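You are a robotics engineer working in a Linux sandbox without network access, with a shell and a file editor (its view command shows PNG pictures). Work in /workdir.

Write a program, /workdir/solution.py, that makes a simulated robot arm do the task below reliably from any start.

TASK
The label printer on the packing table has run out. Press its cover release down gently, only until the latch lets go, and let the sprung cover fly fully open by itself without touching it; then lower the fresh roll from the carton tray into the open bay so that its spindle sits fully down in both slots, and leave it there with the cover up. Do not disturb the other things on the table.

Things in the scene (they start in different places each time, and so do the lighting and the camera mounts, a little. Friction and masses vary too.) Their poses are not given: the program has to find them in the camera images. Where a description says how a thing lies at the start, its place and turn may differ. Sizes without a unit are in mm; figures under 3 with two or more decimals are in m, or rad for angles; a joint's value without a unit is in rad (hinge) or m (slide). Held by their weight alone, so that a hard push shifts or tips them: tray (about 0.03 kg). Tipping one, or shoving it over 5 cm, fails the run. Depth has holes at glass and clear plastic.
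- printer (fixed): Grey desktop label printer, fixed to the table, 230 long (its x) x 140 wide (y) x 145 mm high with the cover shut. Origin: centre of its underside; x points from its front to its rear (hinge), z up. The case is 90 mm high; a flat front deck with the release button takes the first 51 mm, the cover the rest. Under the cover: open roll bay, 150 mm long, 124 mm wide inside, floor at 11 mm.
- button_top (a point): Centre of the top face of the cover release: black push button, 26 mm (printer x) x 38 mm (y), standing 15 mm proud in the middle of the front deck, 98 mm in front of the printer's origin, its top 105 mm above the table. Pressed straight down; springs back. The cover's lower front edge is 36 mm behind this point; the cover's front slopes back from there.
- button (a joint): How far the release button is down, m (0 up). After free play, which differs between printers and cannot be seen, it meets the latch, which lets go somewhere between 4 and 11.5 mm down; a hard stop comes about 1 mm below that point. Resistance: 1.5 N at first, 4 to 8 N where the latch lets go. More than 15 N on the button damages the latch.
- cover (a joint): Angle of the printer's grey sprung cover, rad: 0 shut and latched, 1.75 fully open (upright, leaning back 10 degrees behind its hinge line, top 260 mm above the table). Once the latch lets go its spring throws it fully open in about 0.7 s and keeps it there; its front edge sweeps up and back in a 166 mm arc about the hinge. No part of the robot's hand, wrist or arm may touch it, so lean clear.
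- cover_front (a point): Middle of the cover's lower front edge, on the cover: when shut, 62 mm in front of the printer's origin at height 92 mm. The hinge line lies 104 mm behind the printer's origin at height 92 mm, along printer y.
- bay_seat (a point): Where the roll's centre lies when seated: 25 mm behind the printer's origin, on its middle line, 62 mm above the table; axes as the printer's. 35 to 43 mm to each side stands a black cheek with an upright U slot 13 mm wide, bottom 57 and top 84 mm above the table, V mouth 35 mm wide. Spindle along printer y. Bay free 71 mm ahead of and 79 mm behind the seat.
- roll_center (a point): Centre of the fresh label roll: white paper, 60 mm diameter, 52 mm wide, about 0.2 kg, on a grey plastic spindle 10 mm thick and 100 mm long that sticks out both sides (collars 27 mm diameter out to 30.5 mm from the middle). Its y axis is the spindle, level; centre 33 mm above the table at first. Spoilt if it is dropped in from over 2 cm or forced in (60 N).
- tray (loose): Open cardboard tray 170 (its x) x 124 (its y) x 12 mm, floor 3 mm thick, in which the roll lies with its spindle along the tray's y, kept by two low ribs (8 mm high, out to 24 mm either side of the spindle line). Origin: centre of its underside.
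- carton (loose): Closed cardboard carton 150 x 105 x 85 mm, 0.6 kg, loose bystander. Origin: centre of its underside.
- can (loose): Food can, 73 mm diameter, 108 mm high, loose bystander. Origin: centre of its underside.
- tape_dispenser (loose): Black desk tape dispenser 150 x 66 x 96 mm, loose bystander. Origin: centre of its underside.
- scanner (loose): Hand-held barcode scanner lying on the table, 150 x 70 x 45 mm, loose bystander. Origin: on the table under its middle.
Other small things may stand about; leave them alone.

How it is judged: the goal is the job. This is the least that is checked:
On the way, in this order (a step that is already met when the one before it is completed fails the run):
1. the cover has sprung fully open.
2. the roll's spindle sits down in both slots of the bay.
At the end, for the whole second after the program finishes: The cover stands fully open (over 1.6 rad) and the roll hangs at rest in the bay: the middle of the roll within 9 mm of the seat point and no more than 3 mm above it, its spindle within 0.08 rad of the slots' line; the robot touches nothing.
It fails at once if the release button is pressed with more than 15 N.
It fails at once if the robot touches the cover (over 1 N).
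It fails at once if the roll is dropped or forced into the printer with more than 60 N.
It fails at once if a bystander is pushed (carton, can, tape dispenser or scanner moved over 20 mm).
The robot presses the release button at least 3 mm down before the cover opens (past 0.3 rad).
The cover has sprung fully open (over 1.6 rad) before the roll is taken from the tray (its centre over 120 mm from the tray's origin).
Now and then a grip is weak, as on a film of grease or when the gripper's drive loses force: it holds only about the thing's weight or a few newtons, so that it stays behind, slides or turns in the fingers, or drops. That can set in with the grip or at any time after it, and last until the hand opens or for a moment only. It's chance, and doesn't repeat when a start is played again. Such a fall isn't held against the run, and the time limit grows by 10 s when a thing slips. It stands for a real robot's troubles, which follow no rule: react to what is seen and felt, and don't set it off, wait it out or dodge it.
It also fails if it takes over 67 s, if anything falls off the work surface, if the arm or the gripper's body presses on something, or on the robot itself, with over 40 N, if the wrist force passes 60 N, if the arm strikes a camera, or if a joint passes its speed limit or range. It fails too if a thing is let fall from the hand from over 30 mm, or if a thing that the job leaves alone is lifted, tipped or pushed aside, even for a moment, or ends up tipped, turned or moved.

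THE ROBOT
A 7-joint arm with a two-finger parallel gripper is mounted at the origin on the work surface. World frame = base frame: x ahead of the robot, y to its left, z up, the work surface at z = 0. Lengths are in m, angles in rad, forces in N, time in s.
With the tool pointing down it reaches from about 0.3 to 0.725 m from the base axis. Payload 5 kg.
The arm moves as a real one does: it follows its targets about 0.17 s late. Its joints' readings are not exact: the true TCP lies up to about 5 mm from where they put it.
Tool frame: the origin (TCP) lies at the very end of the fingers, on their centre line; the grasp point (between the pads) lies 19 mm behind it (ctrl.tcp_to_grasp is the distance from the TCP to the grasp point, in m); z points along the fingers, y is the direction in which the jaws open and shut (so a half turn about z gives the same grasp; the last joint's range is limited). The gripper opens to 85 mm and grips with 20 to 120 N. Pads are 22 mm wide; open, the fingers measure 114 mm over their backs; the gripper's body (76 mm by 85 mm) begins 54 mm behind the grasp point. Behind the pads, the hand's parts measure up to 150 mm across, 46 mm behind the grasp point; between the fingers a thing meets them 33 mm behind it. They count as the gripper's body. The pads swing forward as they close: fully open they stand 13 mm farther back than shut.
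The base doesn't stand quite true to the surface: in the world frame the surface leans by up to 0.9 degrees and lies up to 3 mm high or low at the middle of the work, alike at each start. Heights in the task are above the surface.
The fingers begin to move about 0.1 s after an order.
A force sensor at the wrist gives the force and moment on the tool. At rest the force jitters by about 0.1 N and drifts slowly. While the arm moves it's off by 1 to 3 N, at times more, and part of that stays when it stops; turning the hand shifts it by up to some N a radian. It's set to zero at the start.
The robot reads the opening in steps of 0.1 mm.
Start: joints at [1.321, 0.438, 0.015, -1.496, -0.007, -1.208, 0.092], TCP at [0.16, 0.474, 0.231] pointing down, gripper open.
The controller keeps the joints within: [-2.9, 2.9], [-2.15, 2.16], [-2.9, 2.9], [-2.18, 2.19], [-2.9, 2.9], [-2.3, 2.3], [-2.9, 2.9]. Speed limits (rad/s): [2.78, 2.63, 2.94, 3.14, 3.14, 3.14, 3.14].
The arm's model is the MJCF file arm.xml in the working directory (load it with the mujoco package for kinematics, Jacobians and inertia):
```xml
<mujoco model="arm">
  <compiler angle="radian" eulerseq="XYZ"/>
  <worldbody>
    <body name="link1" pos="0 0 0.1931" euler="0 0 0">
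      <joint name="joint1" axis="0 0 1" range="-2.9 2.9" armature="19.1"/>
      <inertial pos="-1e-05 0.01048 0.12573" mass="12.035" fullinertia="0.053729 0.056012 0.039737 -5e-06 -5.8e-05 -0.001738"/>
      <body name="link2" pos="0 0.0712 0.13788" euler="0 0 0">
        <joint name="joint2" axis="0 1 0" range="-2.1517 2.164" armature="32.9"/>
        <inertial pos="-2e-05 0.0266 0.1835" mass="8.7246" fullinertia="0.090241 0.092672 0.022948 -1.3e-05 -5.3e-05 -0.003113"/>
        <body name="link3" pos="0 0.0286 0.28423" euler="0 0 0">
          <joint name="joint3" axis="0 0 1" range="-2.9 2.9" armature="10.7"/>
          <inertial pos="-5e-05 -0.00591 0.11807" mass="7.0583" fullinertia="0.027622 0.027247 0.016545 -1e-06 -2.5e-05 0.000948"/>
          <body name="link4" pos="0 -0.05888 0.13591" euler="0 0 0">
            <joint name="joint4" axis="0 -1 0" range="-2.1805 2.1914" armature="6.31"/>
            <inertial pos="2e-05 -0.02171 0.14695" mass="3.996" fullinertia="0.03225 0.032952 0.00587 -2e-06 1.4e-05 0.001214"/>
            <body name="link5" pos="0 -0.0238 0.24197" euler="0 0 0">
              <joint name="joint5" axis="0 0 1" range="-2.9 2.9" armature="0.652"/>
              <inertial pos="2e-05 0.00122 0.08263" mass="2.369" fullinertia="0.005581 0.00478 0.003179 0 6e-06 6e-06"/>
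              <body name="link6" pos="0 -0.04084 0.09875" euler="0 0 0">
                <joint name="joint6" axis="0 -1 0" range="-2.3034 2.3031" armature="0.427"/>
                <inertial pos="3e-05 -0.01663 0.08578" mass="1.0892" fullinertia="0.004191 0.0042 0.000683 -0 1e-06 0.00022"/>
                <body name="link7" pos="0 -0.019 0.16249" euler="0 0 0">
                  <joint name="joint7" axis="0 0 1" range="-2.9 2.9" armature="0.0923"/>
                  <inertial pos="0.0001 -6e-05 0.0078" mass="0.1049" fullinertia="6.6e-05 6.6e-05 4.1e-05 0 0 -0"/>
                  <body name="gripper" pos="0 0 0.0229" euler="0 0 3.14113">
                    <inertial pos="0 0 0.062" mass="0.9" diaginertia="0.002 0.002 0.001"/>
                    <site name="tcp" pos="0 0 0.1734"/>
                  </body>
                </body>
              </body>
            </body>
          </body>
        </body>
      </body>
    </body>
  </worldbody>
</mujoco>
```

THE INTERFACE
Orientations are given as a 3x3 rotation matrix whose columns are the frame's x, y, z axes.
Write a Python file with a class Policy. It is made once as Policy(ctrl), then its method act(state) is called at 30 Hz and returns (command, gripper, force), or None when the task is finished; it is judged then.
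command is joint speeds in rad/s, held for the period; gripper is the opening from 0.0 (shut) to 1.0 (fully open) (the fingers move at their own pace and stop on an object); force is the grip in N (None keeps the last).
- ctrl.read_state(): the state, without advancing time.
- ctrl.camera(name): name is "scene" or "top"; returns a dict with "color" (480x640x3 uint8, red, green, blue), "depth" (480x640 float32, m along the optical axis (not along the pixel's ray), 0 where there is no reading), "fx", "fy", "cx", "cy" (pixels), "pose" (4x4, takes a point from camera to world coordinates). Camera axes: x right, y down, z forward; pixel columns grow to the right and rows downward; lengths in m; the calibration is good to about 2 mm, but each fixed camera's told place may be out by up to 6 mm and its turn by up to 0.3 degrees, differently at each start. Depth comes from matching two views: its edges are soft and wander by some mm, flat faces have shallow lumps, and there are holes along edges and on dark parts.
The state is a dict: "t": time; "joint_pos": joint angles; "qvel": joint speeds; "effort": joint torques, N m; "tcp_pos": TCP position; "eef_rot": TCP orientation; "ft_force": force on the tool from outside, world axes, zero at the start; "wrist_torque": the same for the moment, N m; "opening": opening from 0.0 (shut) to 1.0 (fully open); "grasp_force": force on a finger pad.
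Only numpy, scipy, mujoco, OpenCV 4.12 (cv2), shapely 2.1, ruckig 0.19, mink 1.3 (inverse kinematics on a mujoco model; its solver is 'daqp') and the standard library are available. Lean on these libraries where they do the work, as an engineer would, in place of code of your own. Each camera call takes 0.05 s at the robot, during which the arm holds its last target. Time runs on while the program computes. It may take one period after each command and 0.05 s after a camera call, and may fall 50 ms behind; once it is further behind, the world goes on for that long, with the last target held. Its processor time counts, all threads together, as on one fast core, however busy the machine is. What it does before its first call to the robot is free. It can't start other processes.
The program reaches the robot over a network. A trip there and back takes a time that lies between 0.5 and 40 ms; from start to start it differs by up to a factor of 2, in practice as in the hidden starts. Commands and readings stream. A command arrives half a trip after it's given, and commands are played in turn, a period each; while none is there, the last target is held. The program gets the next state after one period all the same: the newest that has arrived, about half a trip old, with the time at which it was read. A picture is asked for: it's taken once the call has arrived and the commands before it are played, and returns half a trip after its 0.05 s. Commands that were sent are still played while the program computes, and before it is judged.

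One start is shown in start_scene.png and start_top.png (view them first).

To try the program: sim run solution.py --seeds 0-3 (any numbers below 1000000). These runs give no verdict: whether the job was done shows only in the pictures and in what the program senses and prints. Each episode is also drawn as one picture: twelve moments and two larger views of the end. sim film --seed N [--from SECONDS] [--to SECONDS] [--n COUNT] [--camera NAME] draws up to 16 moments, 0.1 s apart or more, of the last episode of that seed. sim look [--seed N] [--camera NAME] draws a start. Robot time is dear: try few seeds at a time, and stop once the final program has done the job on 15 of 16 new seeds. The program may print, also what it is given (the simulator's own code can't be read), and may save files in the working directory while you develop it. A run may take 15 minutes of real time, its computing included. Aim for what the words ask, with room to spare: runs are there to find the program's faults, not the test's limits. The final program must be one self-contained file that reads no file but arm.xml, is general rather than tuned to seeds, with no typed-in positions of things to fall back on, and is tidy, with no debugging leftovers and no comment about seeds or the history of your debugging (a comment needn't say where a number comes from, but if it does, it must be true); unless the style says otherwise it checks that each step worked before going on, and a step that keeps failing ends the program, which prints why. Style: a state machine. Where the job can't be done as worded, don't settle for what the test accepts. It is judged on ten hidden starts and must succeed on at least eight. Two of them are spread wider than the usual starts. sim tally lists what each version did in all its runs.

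View /workdir/start_scene.png

View /workdir/start_top.png

```bash
cd /workdir; ls -la; cat arm.xml | head -5; sim --help; sim run --help; sim film --help; sim look --help; nproc
```

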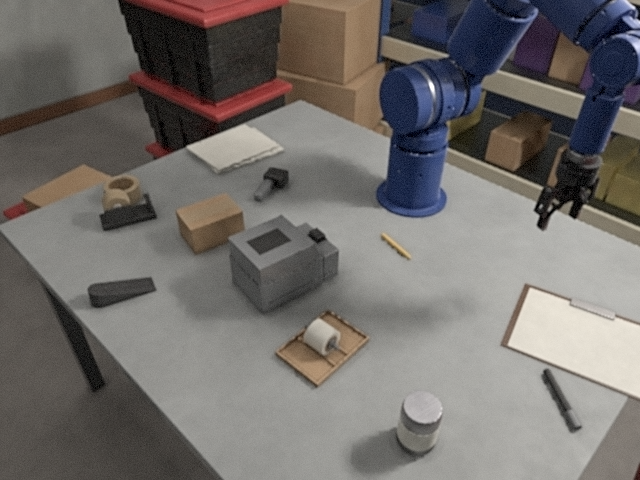

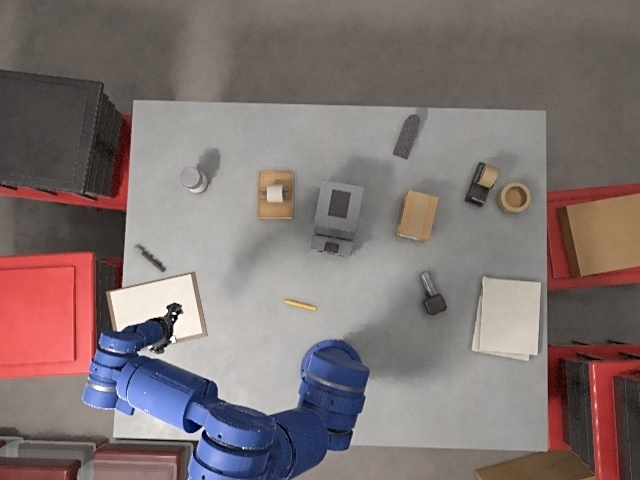

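```text
total 872
drwxr-xr-x  3 agent agent   4096 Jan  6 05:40 .
drwxr-xr-x 23 root  root    4096 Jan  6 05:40 ..
-rw-r--r--  1 agent agent   2420 Jan  1  1970 arm.xml
drwxr-xr-x  2 agent agent   4096 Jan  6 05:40 pics
-rw-r--r--  1 agent agent 471812 Jan  1  1970 start_scene.png
-rw-r--r--  1 agent agent 399746 Jan  1  1970 start_top.png
<mujoco model="arm">
  <compiler angle="radian" eulerseq="XYZ"/>
  <worldbody>
    <body name="link1" pos="0 0 0.1931" euler="0 0 0">
      <joint name="joint1" axis="0 0 1" range="-2.9 2.9" armature="19.1"/>
usage: sim [-h] {run,look,film,tally} ...

positional arguments:
  {run,look,film,tally}

options:
  -h, --help            show this help message and exit
usage: sim run [-h] [--seeds SEEDS] [--film] program

positional arguments:
  program

options:
  -h, --help     show this help message and exit
  --seeds SEEDS
  --film
usage: sim film [-h] [--seed SEED] [--from START] [--to STOP] [--n N]
                [--camera CAMERA]

options:
  -h, --help       show this help message and exit
  --seed SEED
  --from START
  --to STOP
  --n N
  --camera CAMERA
usage: sim look [-h] [--seed SEED] [--camera CAMERA]

options:
  -h, --help       show this help message and exit
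  --seed SEED
  --camera CAMERA
4
```

```bash
cd /workdir; mkdir -p data; cat > cap.py <<'E'
import numpy as np, pickle, time, os
class Policy:
    def __init__(s, ctrl):
        s.c=ctrl
    def act(s, st):
        d={'st':st,'top':[],'scene':[]}
        for i in range(6):
            for n in ('top','scene'):
                d[n].append(s.c.camera(n))
        print(st, s.c.tcp_to_grasp, [a for a in dir(s.c) if a[0]!='_'], s.c.read_state()['t'])
        fn='/workdir/data/c_%d.pkl'%int(abs(d['top'][0]['pose'][0,3])*1e7)
        print(fn)
        pickle.dump(d,open(fn,'wb'))
        return None
E
time sim run cap.py --seeds 0-7; ls data pics
```

```text
seed 0: ran (2.0 s, 0.06 s of it while the program computed)
  peaks (forces smoothed over 0.04 s; joint_speed as a share of its limit): {'wrist_N': 0.02, 'joint_speed': 0.0}
  printed:
    {'t': 0.0, 'joint_pos': array([ 1.32128798,  0.43813762,  0.01510137, -1.49680686, -0.00671605,
           -1.2080205 ,  0.09171647]), 'qvel': array([-0.00186844, -0.00075919, -0.001386  , -0.00014698,  0.00086305,
            0.00262987,  0.00043956]), 'effort': array([ 1.64124570e-01, -5.27468916e+01, -3.49765487e+00,  1.88614793e+01,
           -1.10441469e+00, -2.15485597e-02,  2.34286421e-02]), 'tcp_pos': array([0.15939113, 0.47351117, 0.23077562]), 'eef_rot': array([[ 3.19019301e-01,  9.47748120e-01, -4.32797774e-04],
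           [ 9.47747289e-01, -3.19019595e-01, -1.25461589e-03],
           [-1.32713082e-03, -9.93623152e-06, -9.99999119e-01]]), 'ft_force': array([0., 0., 0.]), 'wrist_torque': array([-0.00149189, -0.00096501, -0.00224404]), 'grasp_force': 0.0, 'opening': 0.9998126463700234} 0.0187 ['Unreachable', 'camera', 'read_state', 'tcp_to_grasp'] 0.6417
    /workdir/data/c_2911687.pkl
seed 1: ran (2.02 s, 0.07 s of it while the program computed)
  peaks (forces smoothed over 0.04 s; joint_speed as a share of its limit): {'wrist_N': 0.02, 'joint_speed': 0.0}
  printed:
    {'t': 0.0, 'joint_pos': array([ 1.3212985 ,  0.43814726,  0.0150867 , -1.49681733, -0.00671308,
           -1.20799268,  0.09169568]), 'qvel': array([-1.59071152e-03, -5.38524965e-05,  2.23753033e-03,  1.49605891e-03,
            1.10145208e-03,  1.18823157e-03,  9.83681321e-04]), 'effort': array([ 1.67545725e-01, -5.27214350e+01, -3.48541693e+00,  1.88917825e+01,
           -1.08173824e+00, -1.17714248e-02,  2.30300595e-02]), 'tcp_pos': array([0.15939261, 0.47351336, 0.23076816]), 'eef_rot': array([[ 3.19003163e-01,  9.47753554e-01, -4.27862505e-04],
           [ 9.47752732e-01, -3.19003450e-01, -1.24796124e-03],
           [-1.31924932e-03, -7.40427393e-06, -9.99999130e-01]]), 'ft_force': array([0., 0., 0.]), 'wrist_torque': array([ 0.00221444, -0.00506654,  0.00149899]), 'grasp_force': 0.0, 'opening': 0.9998126463700234} 0.0187 ['Unreachable', 'camera', 'read_state', 'tcp_to_grasp'] 0.6583
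    /workdir/data/c_2735982.pkl
seed 2: ran (2.0 s, 0.06 s of it while the program computed)
  peaks (forces smoothed over 0.04 s; joint_speed as a share of its limit): {'wrist_N': 0.02, 'joint_speed': 0.0}
  printed:
    {'t': 0.0, 'joint_pos': array([ 1.32131266,  0.43814762,  0.01509347, -1.49680784, -0.00672453,
           -1.20798424,  0.09170269]), 'qvel': array([ 0.00121474,  0.00070392,  0.00132511, -0.00153159,  0.000867  ,
            0.00021915,  0.00039659]), 'effort': array([ 1.63665322e-01, -5.27448013e+01, -3.52346390e+00,  1.88612016e+01,
           -1.09744057e+00, -1.98208535e-02, -4.10674363e-03]), 'tcp_pos': array([0.15938844, 0.47352394, 0.23077124]), 'eef_rot': array([[ 3.18986791e-01,  9.47759070e-01, -4.16127269e-04],
           [ 9.47758268e-01, -3.18987062e-01, -1.23264547e-03],
           [-1.30099014e-03, -1.19043781e-06, -9.99999154e-01]]), 'ft_force': array([0., 0., 0.]), 'wrist_torque': array([ 0.0005577 ,  0.00290956, -0.00158465]), 'grasp_force': 0.0, 'opening': 0.9998126463700234} 0.0187 ['Unreachable', 'camera', 'read_state', 'tcp_to_grasp'] 0.6417
    /workdir/data/c_2850112.pkl
seed 3: ran (1.95 s)
  peaks (forces smoothed over 0.04 s; joint_speed as a share of its limit): {'wrist_N': 0.02, 'joint_speed': 0.0}
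  printed:
    {'t': 0.0, 'joint_pos': array([ 1.32130246,  0.43814573,  0.01508296, -1.49680903, -0.00669892,
           -1.20799822,  0.09170601]), 'qvel': array([ 2.23362432e-04,  1.07876381e-03, -1.87880116e-04, -1.08938640e-03,
           -5.31522220e-05, -1.40901038e-03,  1.48917144e-04]), 'effort': array([ 1.89510452e-01, -5.27339304e+01, -3.51017327e+00,  1.88379532e+01,
           -1.09810240e+00, -5.04517830e-03,  2.83429700e-02]), 'tcp_pos': array([0.15938825, 0.47351597, 0.23077099]), 'eef_rot': array([[ 3.19017229e-01,  9.47748815e-01, -4.38168279e-04],
           [ 9.47748002e-01, -3.19017529e-01, -1.24113292e-03],
           [-1.31606561e-03, -1.93303282e-05, -9.99999134e-01]]), 'ft_force': array([0., 0., 0.]), 'wrist_torque': array([-0.00147381, -0.00204886, -0.00313306]), 'grasp_force': 0.0, 'opening': 0.9998126463700234} 0.0187 ['Unreachable', 'camera', 'read_state', 'tcp_to_grasp'] 0.65
    /workdir/data/c_2980382.pkl
seed 4: ran (1.95 s)
  peaks (forces smoothed over 0.04 s; joint_speed as a share of its limit): {'wrist_N': 0.02, 'joint_speed': 0.0}
  printed:
    {'t': 0.0, 'joint_pos': array([ 1.32130098,  0.43814771,  0.01509049, -1.4968006 , -0.00671089,
           -1.20799894,  0.09168318]), 'qvel': array([-0.00051832, -0.00081601, -0.000685  ,  0.00030094,  0.00067527,
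           -0.00063386,  0.00014399]), 'effort': array([ 1.72800881e-01, -5.27654035e+01, -3.51947595e+00,  1.88658700e+01,
           -1.10968294e+00,  1.36923008e-02, -1.02736125e-02]), 'tcp_pos': array([0.15939039, 0.47352037, 0.23077292]), 'eef_rot': array([[ 3.18986547e-01,  9.47759146e-01, -4.29060243e-04],
           [ 9.47758338e-01, -3.18986836e-01, -1.23734351e-03],
           [-1.30956820e-03, -1.19494879e-05, -9.99999142e-01]]), 'ft_force': array([0., 0., 0.]), 'wrist_torque': array([ 0.0058194 , -0.00417974,  0.00624937]), 'grasp_force': 0.0, 'opening': 0.9998126463700234} 0.0187 ['Unreachable', 'camera', 'read_state', 'tcp_to_grasp'] 0.65
    /workdir/data/c_2746441.pkl
seed 5: ran (1.95 s)
  peaks (forces smoothed over 0.04 s; joint_speed as a share of its limit): {'wrist_N': 0.02, 'joint_speed': 0.0}
  printed:
    {'t': 0.0, 'joint_pos': array([ 1.32130325,  0.43813655,  0.01508776, -1.49682508, -0.00670889,
           -1.20801216,  0.09167999]), 'qvel': array([-0.00090075, -0.00165616,  0.00076447, -0.00017659,  0.00078401,
           -0.0026488 , -0.00095717]), 'effort': array([ 1.83418784e-01, -5.27715865e+01, -3.49614453e+00,  1.88262357e+01,
           -1.11427665e+00, -2.61429699e-02,  3.38171138e-02]), 'tcp_pos': array([0.15938626, 0.47350524, 0.23077074]), 'eef_rot': array([[ 3.18984239e-01,  9.47759920e-01, -4.35776612e-04],
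           [ 9.47759078e-01, -3.18984536e-01, -1.26305041e-03],
           [-1.33607455e-03, -1.01180678e-05, -9.99999107e-01]]), 'ft_force': array([0., 0., 0.]), 'wrist_torque': array([-0.00049181,  0.00131641,  0.00211022]), 'grasp_force': 0.0, 'opening': 0.9998126463700234} 0.0187 ['Unreachable', 'camera', 'read_state', 'tcp_to_grasp'] 0.65
    /workdir/data/c_2835787.pkl
seed 6: ran (1.94 s)
  peaks (forces smoothed over 0.04 s; joint_speed as a share of its limit): {'wrist_N': 0.02, 'joint_speed': 0.0}
  printed:
    {'t': 0.0, 'joint_pos': array([ 1.32128704,  0.43813482,  0.01508738, -1.49681355, -0.00672802,
           -1.20798605,  0.09169819]), 'qvel': array([ 0.00015601, -0.00096469, -0.00041915,  0.00044143,  0.00033341,
           -0.00074989,  0.00032385]), 'effort': array([ 1.94389351e-01, -5.27227541e+01, -3.49656847e+00,  1.88660459e+01,
           -1.12552530e+00, -6.77211687e-03,  5.25672677e-03]), 'tcp_pos': array([0.15940398, 0.47351613, 0.23077635]), 'eef_rot': array([[ 3.19010835e-01,  9.47750980e-01, -4.09076396e-04],
           [ 9.47750183e-01, -3.19011097e-01, -1.22893955e-03],
           [-1.29522858e-03,  4.34280370e-06, -9.99999161e-01]]), 'ft_force': array([0., 0., 0.]), 'wrist_torque': array([0.00256021, 0.00093169, 0.00118744]), 'grasp_force': 0.0, 'opening': 0.9998126463700234} 0.0187 ['Unreachable', 'camera', 'read_state', 'tcp_to_grasp'] 0.6417
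    /workdir/data/c_3107381.pkl
seed 7: ran (1.95 s)
  peaks (forces smoothed over 0.04 s; joint_speed as a share of its limit): {'wrist_N': 0.02, 'joint_speed': 0.0}
  printed:
    {'t': 0.0, 'joint_pos': array([ 1.32129089,  0.43814807,  0.01508514, -1.49682912, -0.0067108 ,
           -1.20800875,  0.09169764]), 'qvel': array([ 0.00011678,  0.0001941 ,  0.00174552, -0.00123545,  0.00064672,
            0.00048962, -0.00056723]), 'effort': array([ 2.16359079e-01, -5.27624531e+01, -3.53890679e+00,  1.88896034e+01,
           -1.11155466e+00, -4.89170469e-02,  2.52996516e-02]), 'tcp_pos': array([0.15939346, 0.47350072, 0.23076398]), 'eef_rot': array([[ 3.19014261e-01,  9.47749815e-01, -4.35975775e-04],
           [ 9.47748956e-01, -3.19014559e-01, -1.27550418e-03],
           [-1.34794147e-03, -6.29156185e-06, -9.99999092e-01]]), 'ft_force': array([0., 0., 0.]), 'wrist_torque': array([-0.00312518,  0.00209289,  0.00566976]), 'grasp_force': 0.0, 'opening': 0.9998126463700234} 0.0187 ['Unreachable', 'camera', 'read_state', 'tcp_to_grasp'] 0.65
    /workdir/data/c_2704435.pkl
8 run
data:
c_2704435.pkl
c_2735982.pkl
c_2746441.pkl
c_2835787.pkl
c_2850112.pkl
c_2911687.pkl
c_2980382.pkl
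c_3107381.pkl

pics:

real	0m20.429s
user	0m0.039s
sys	0m0.005s
```

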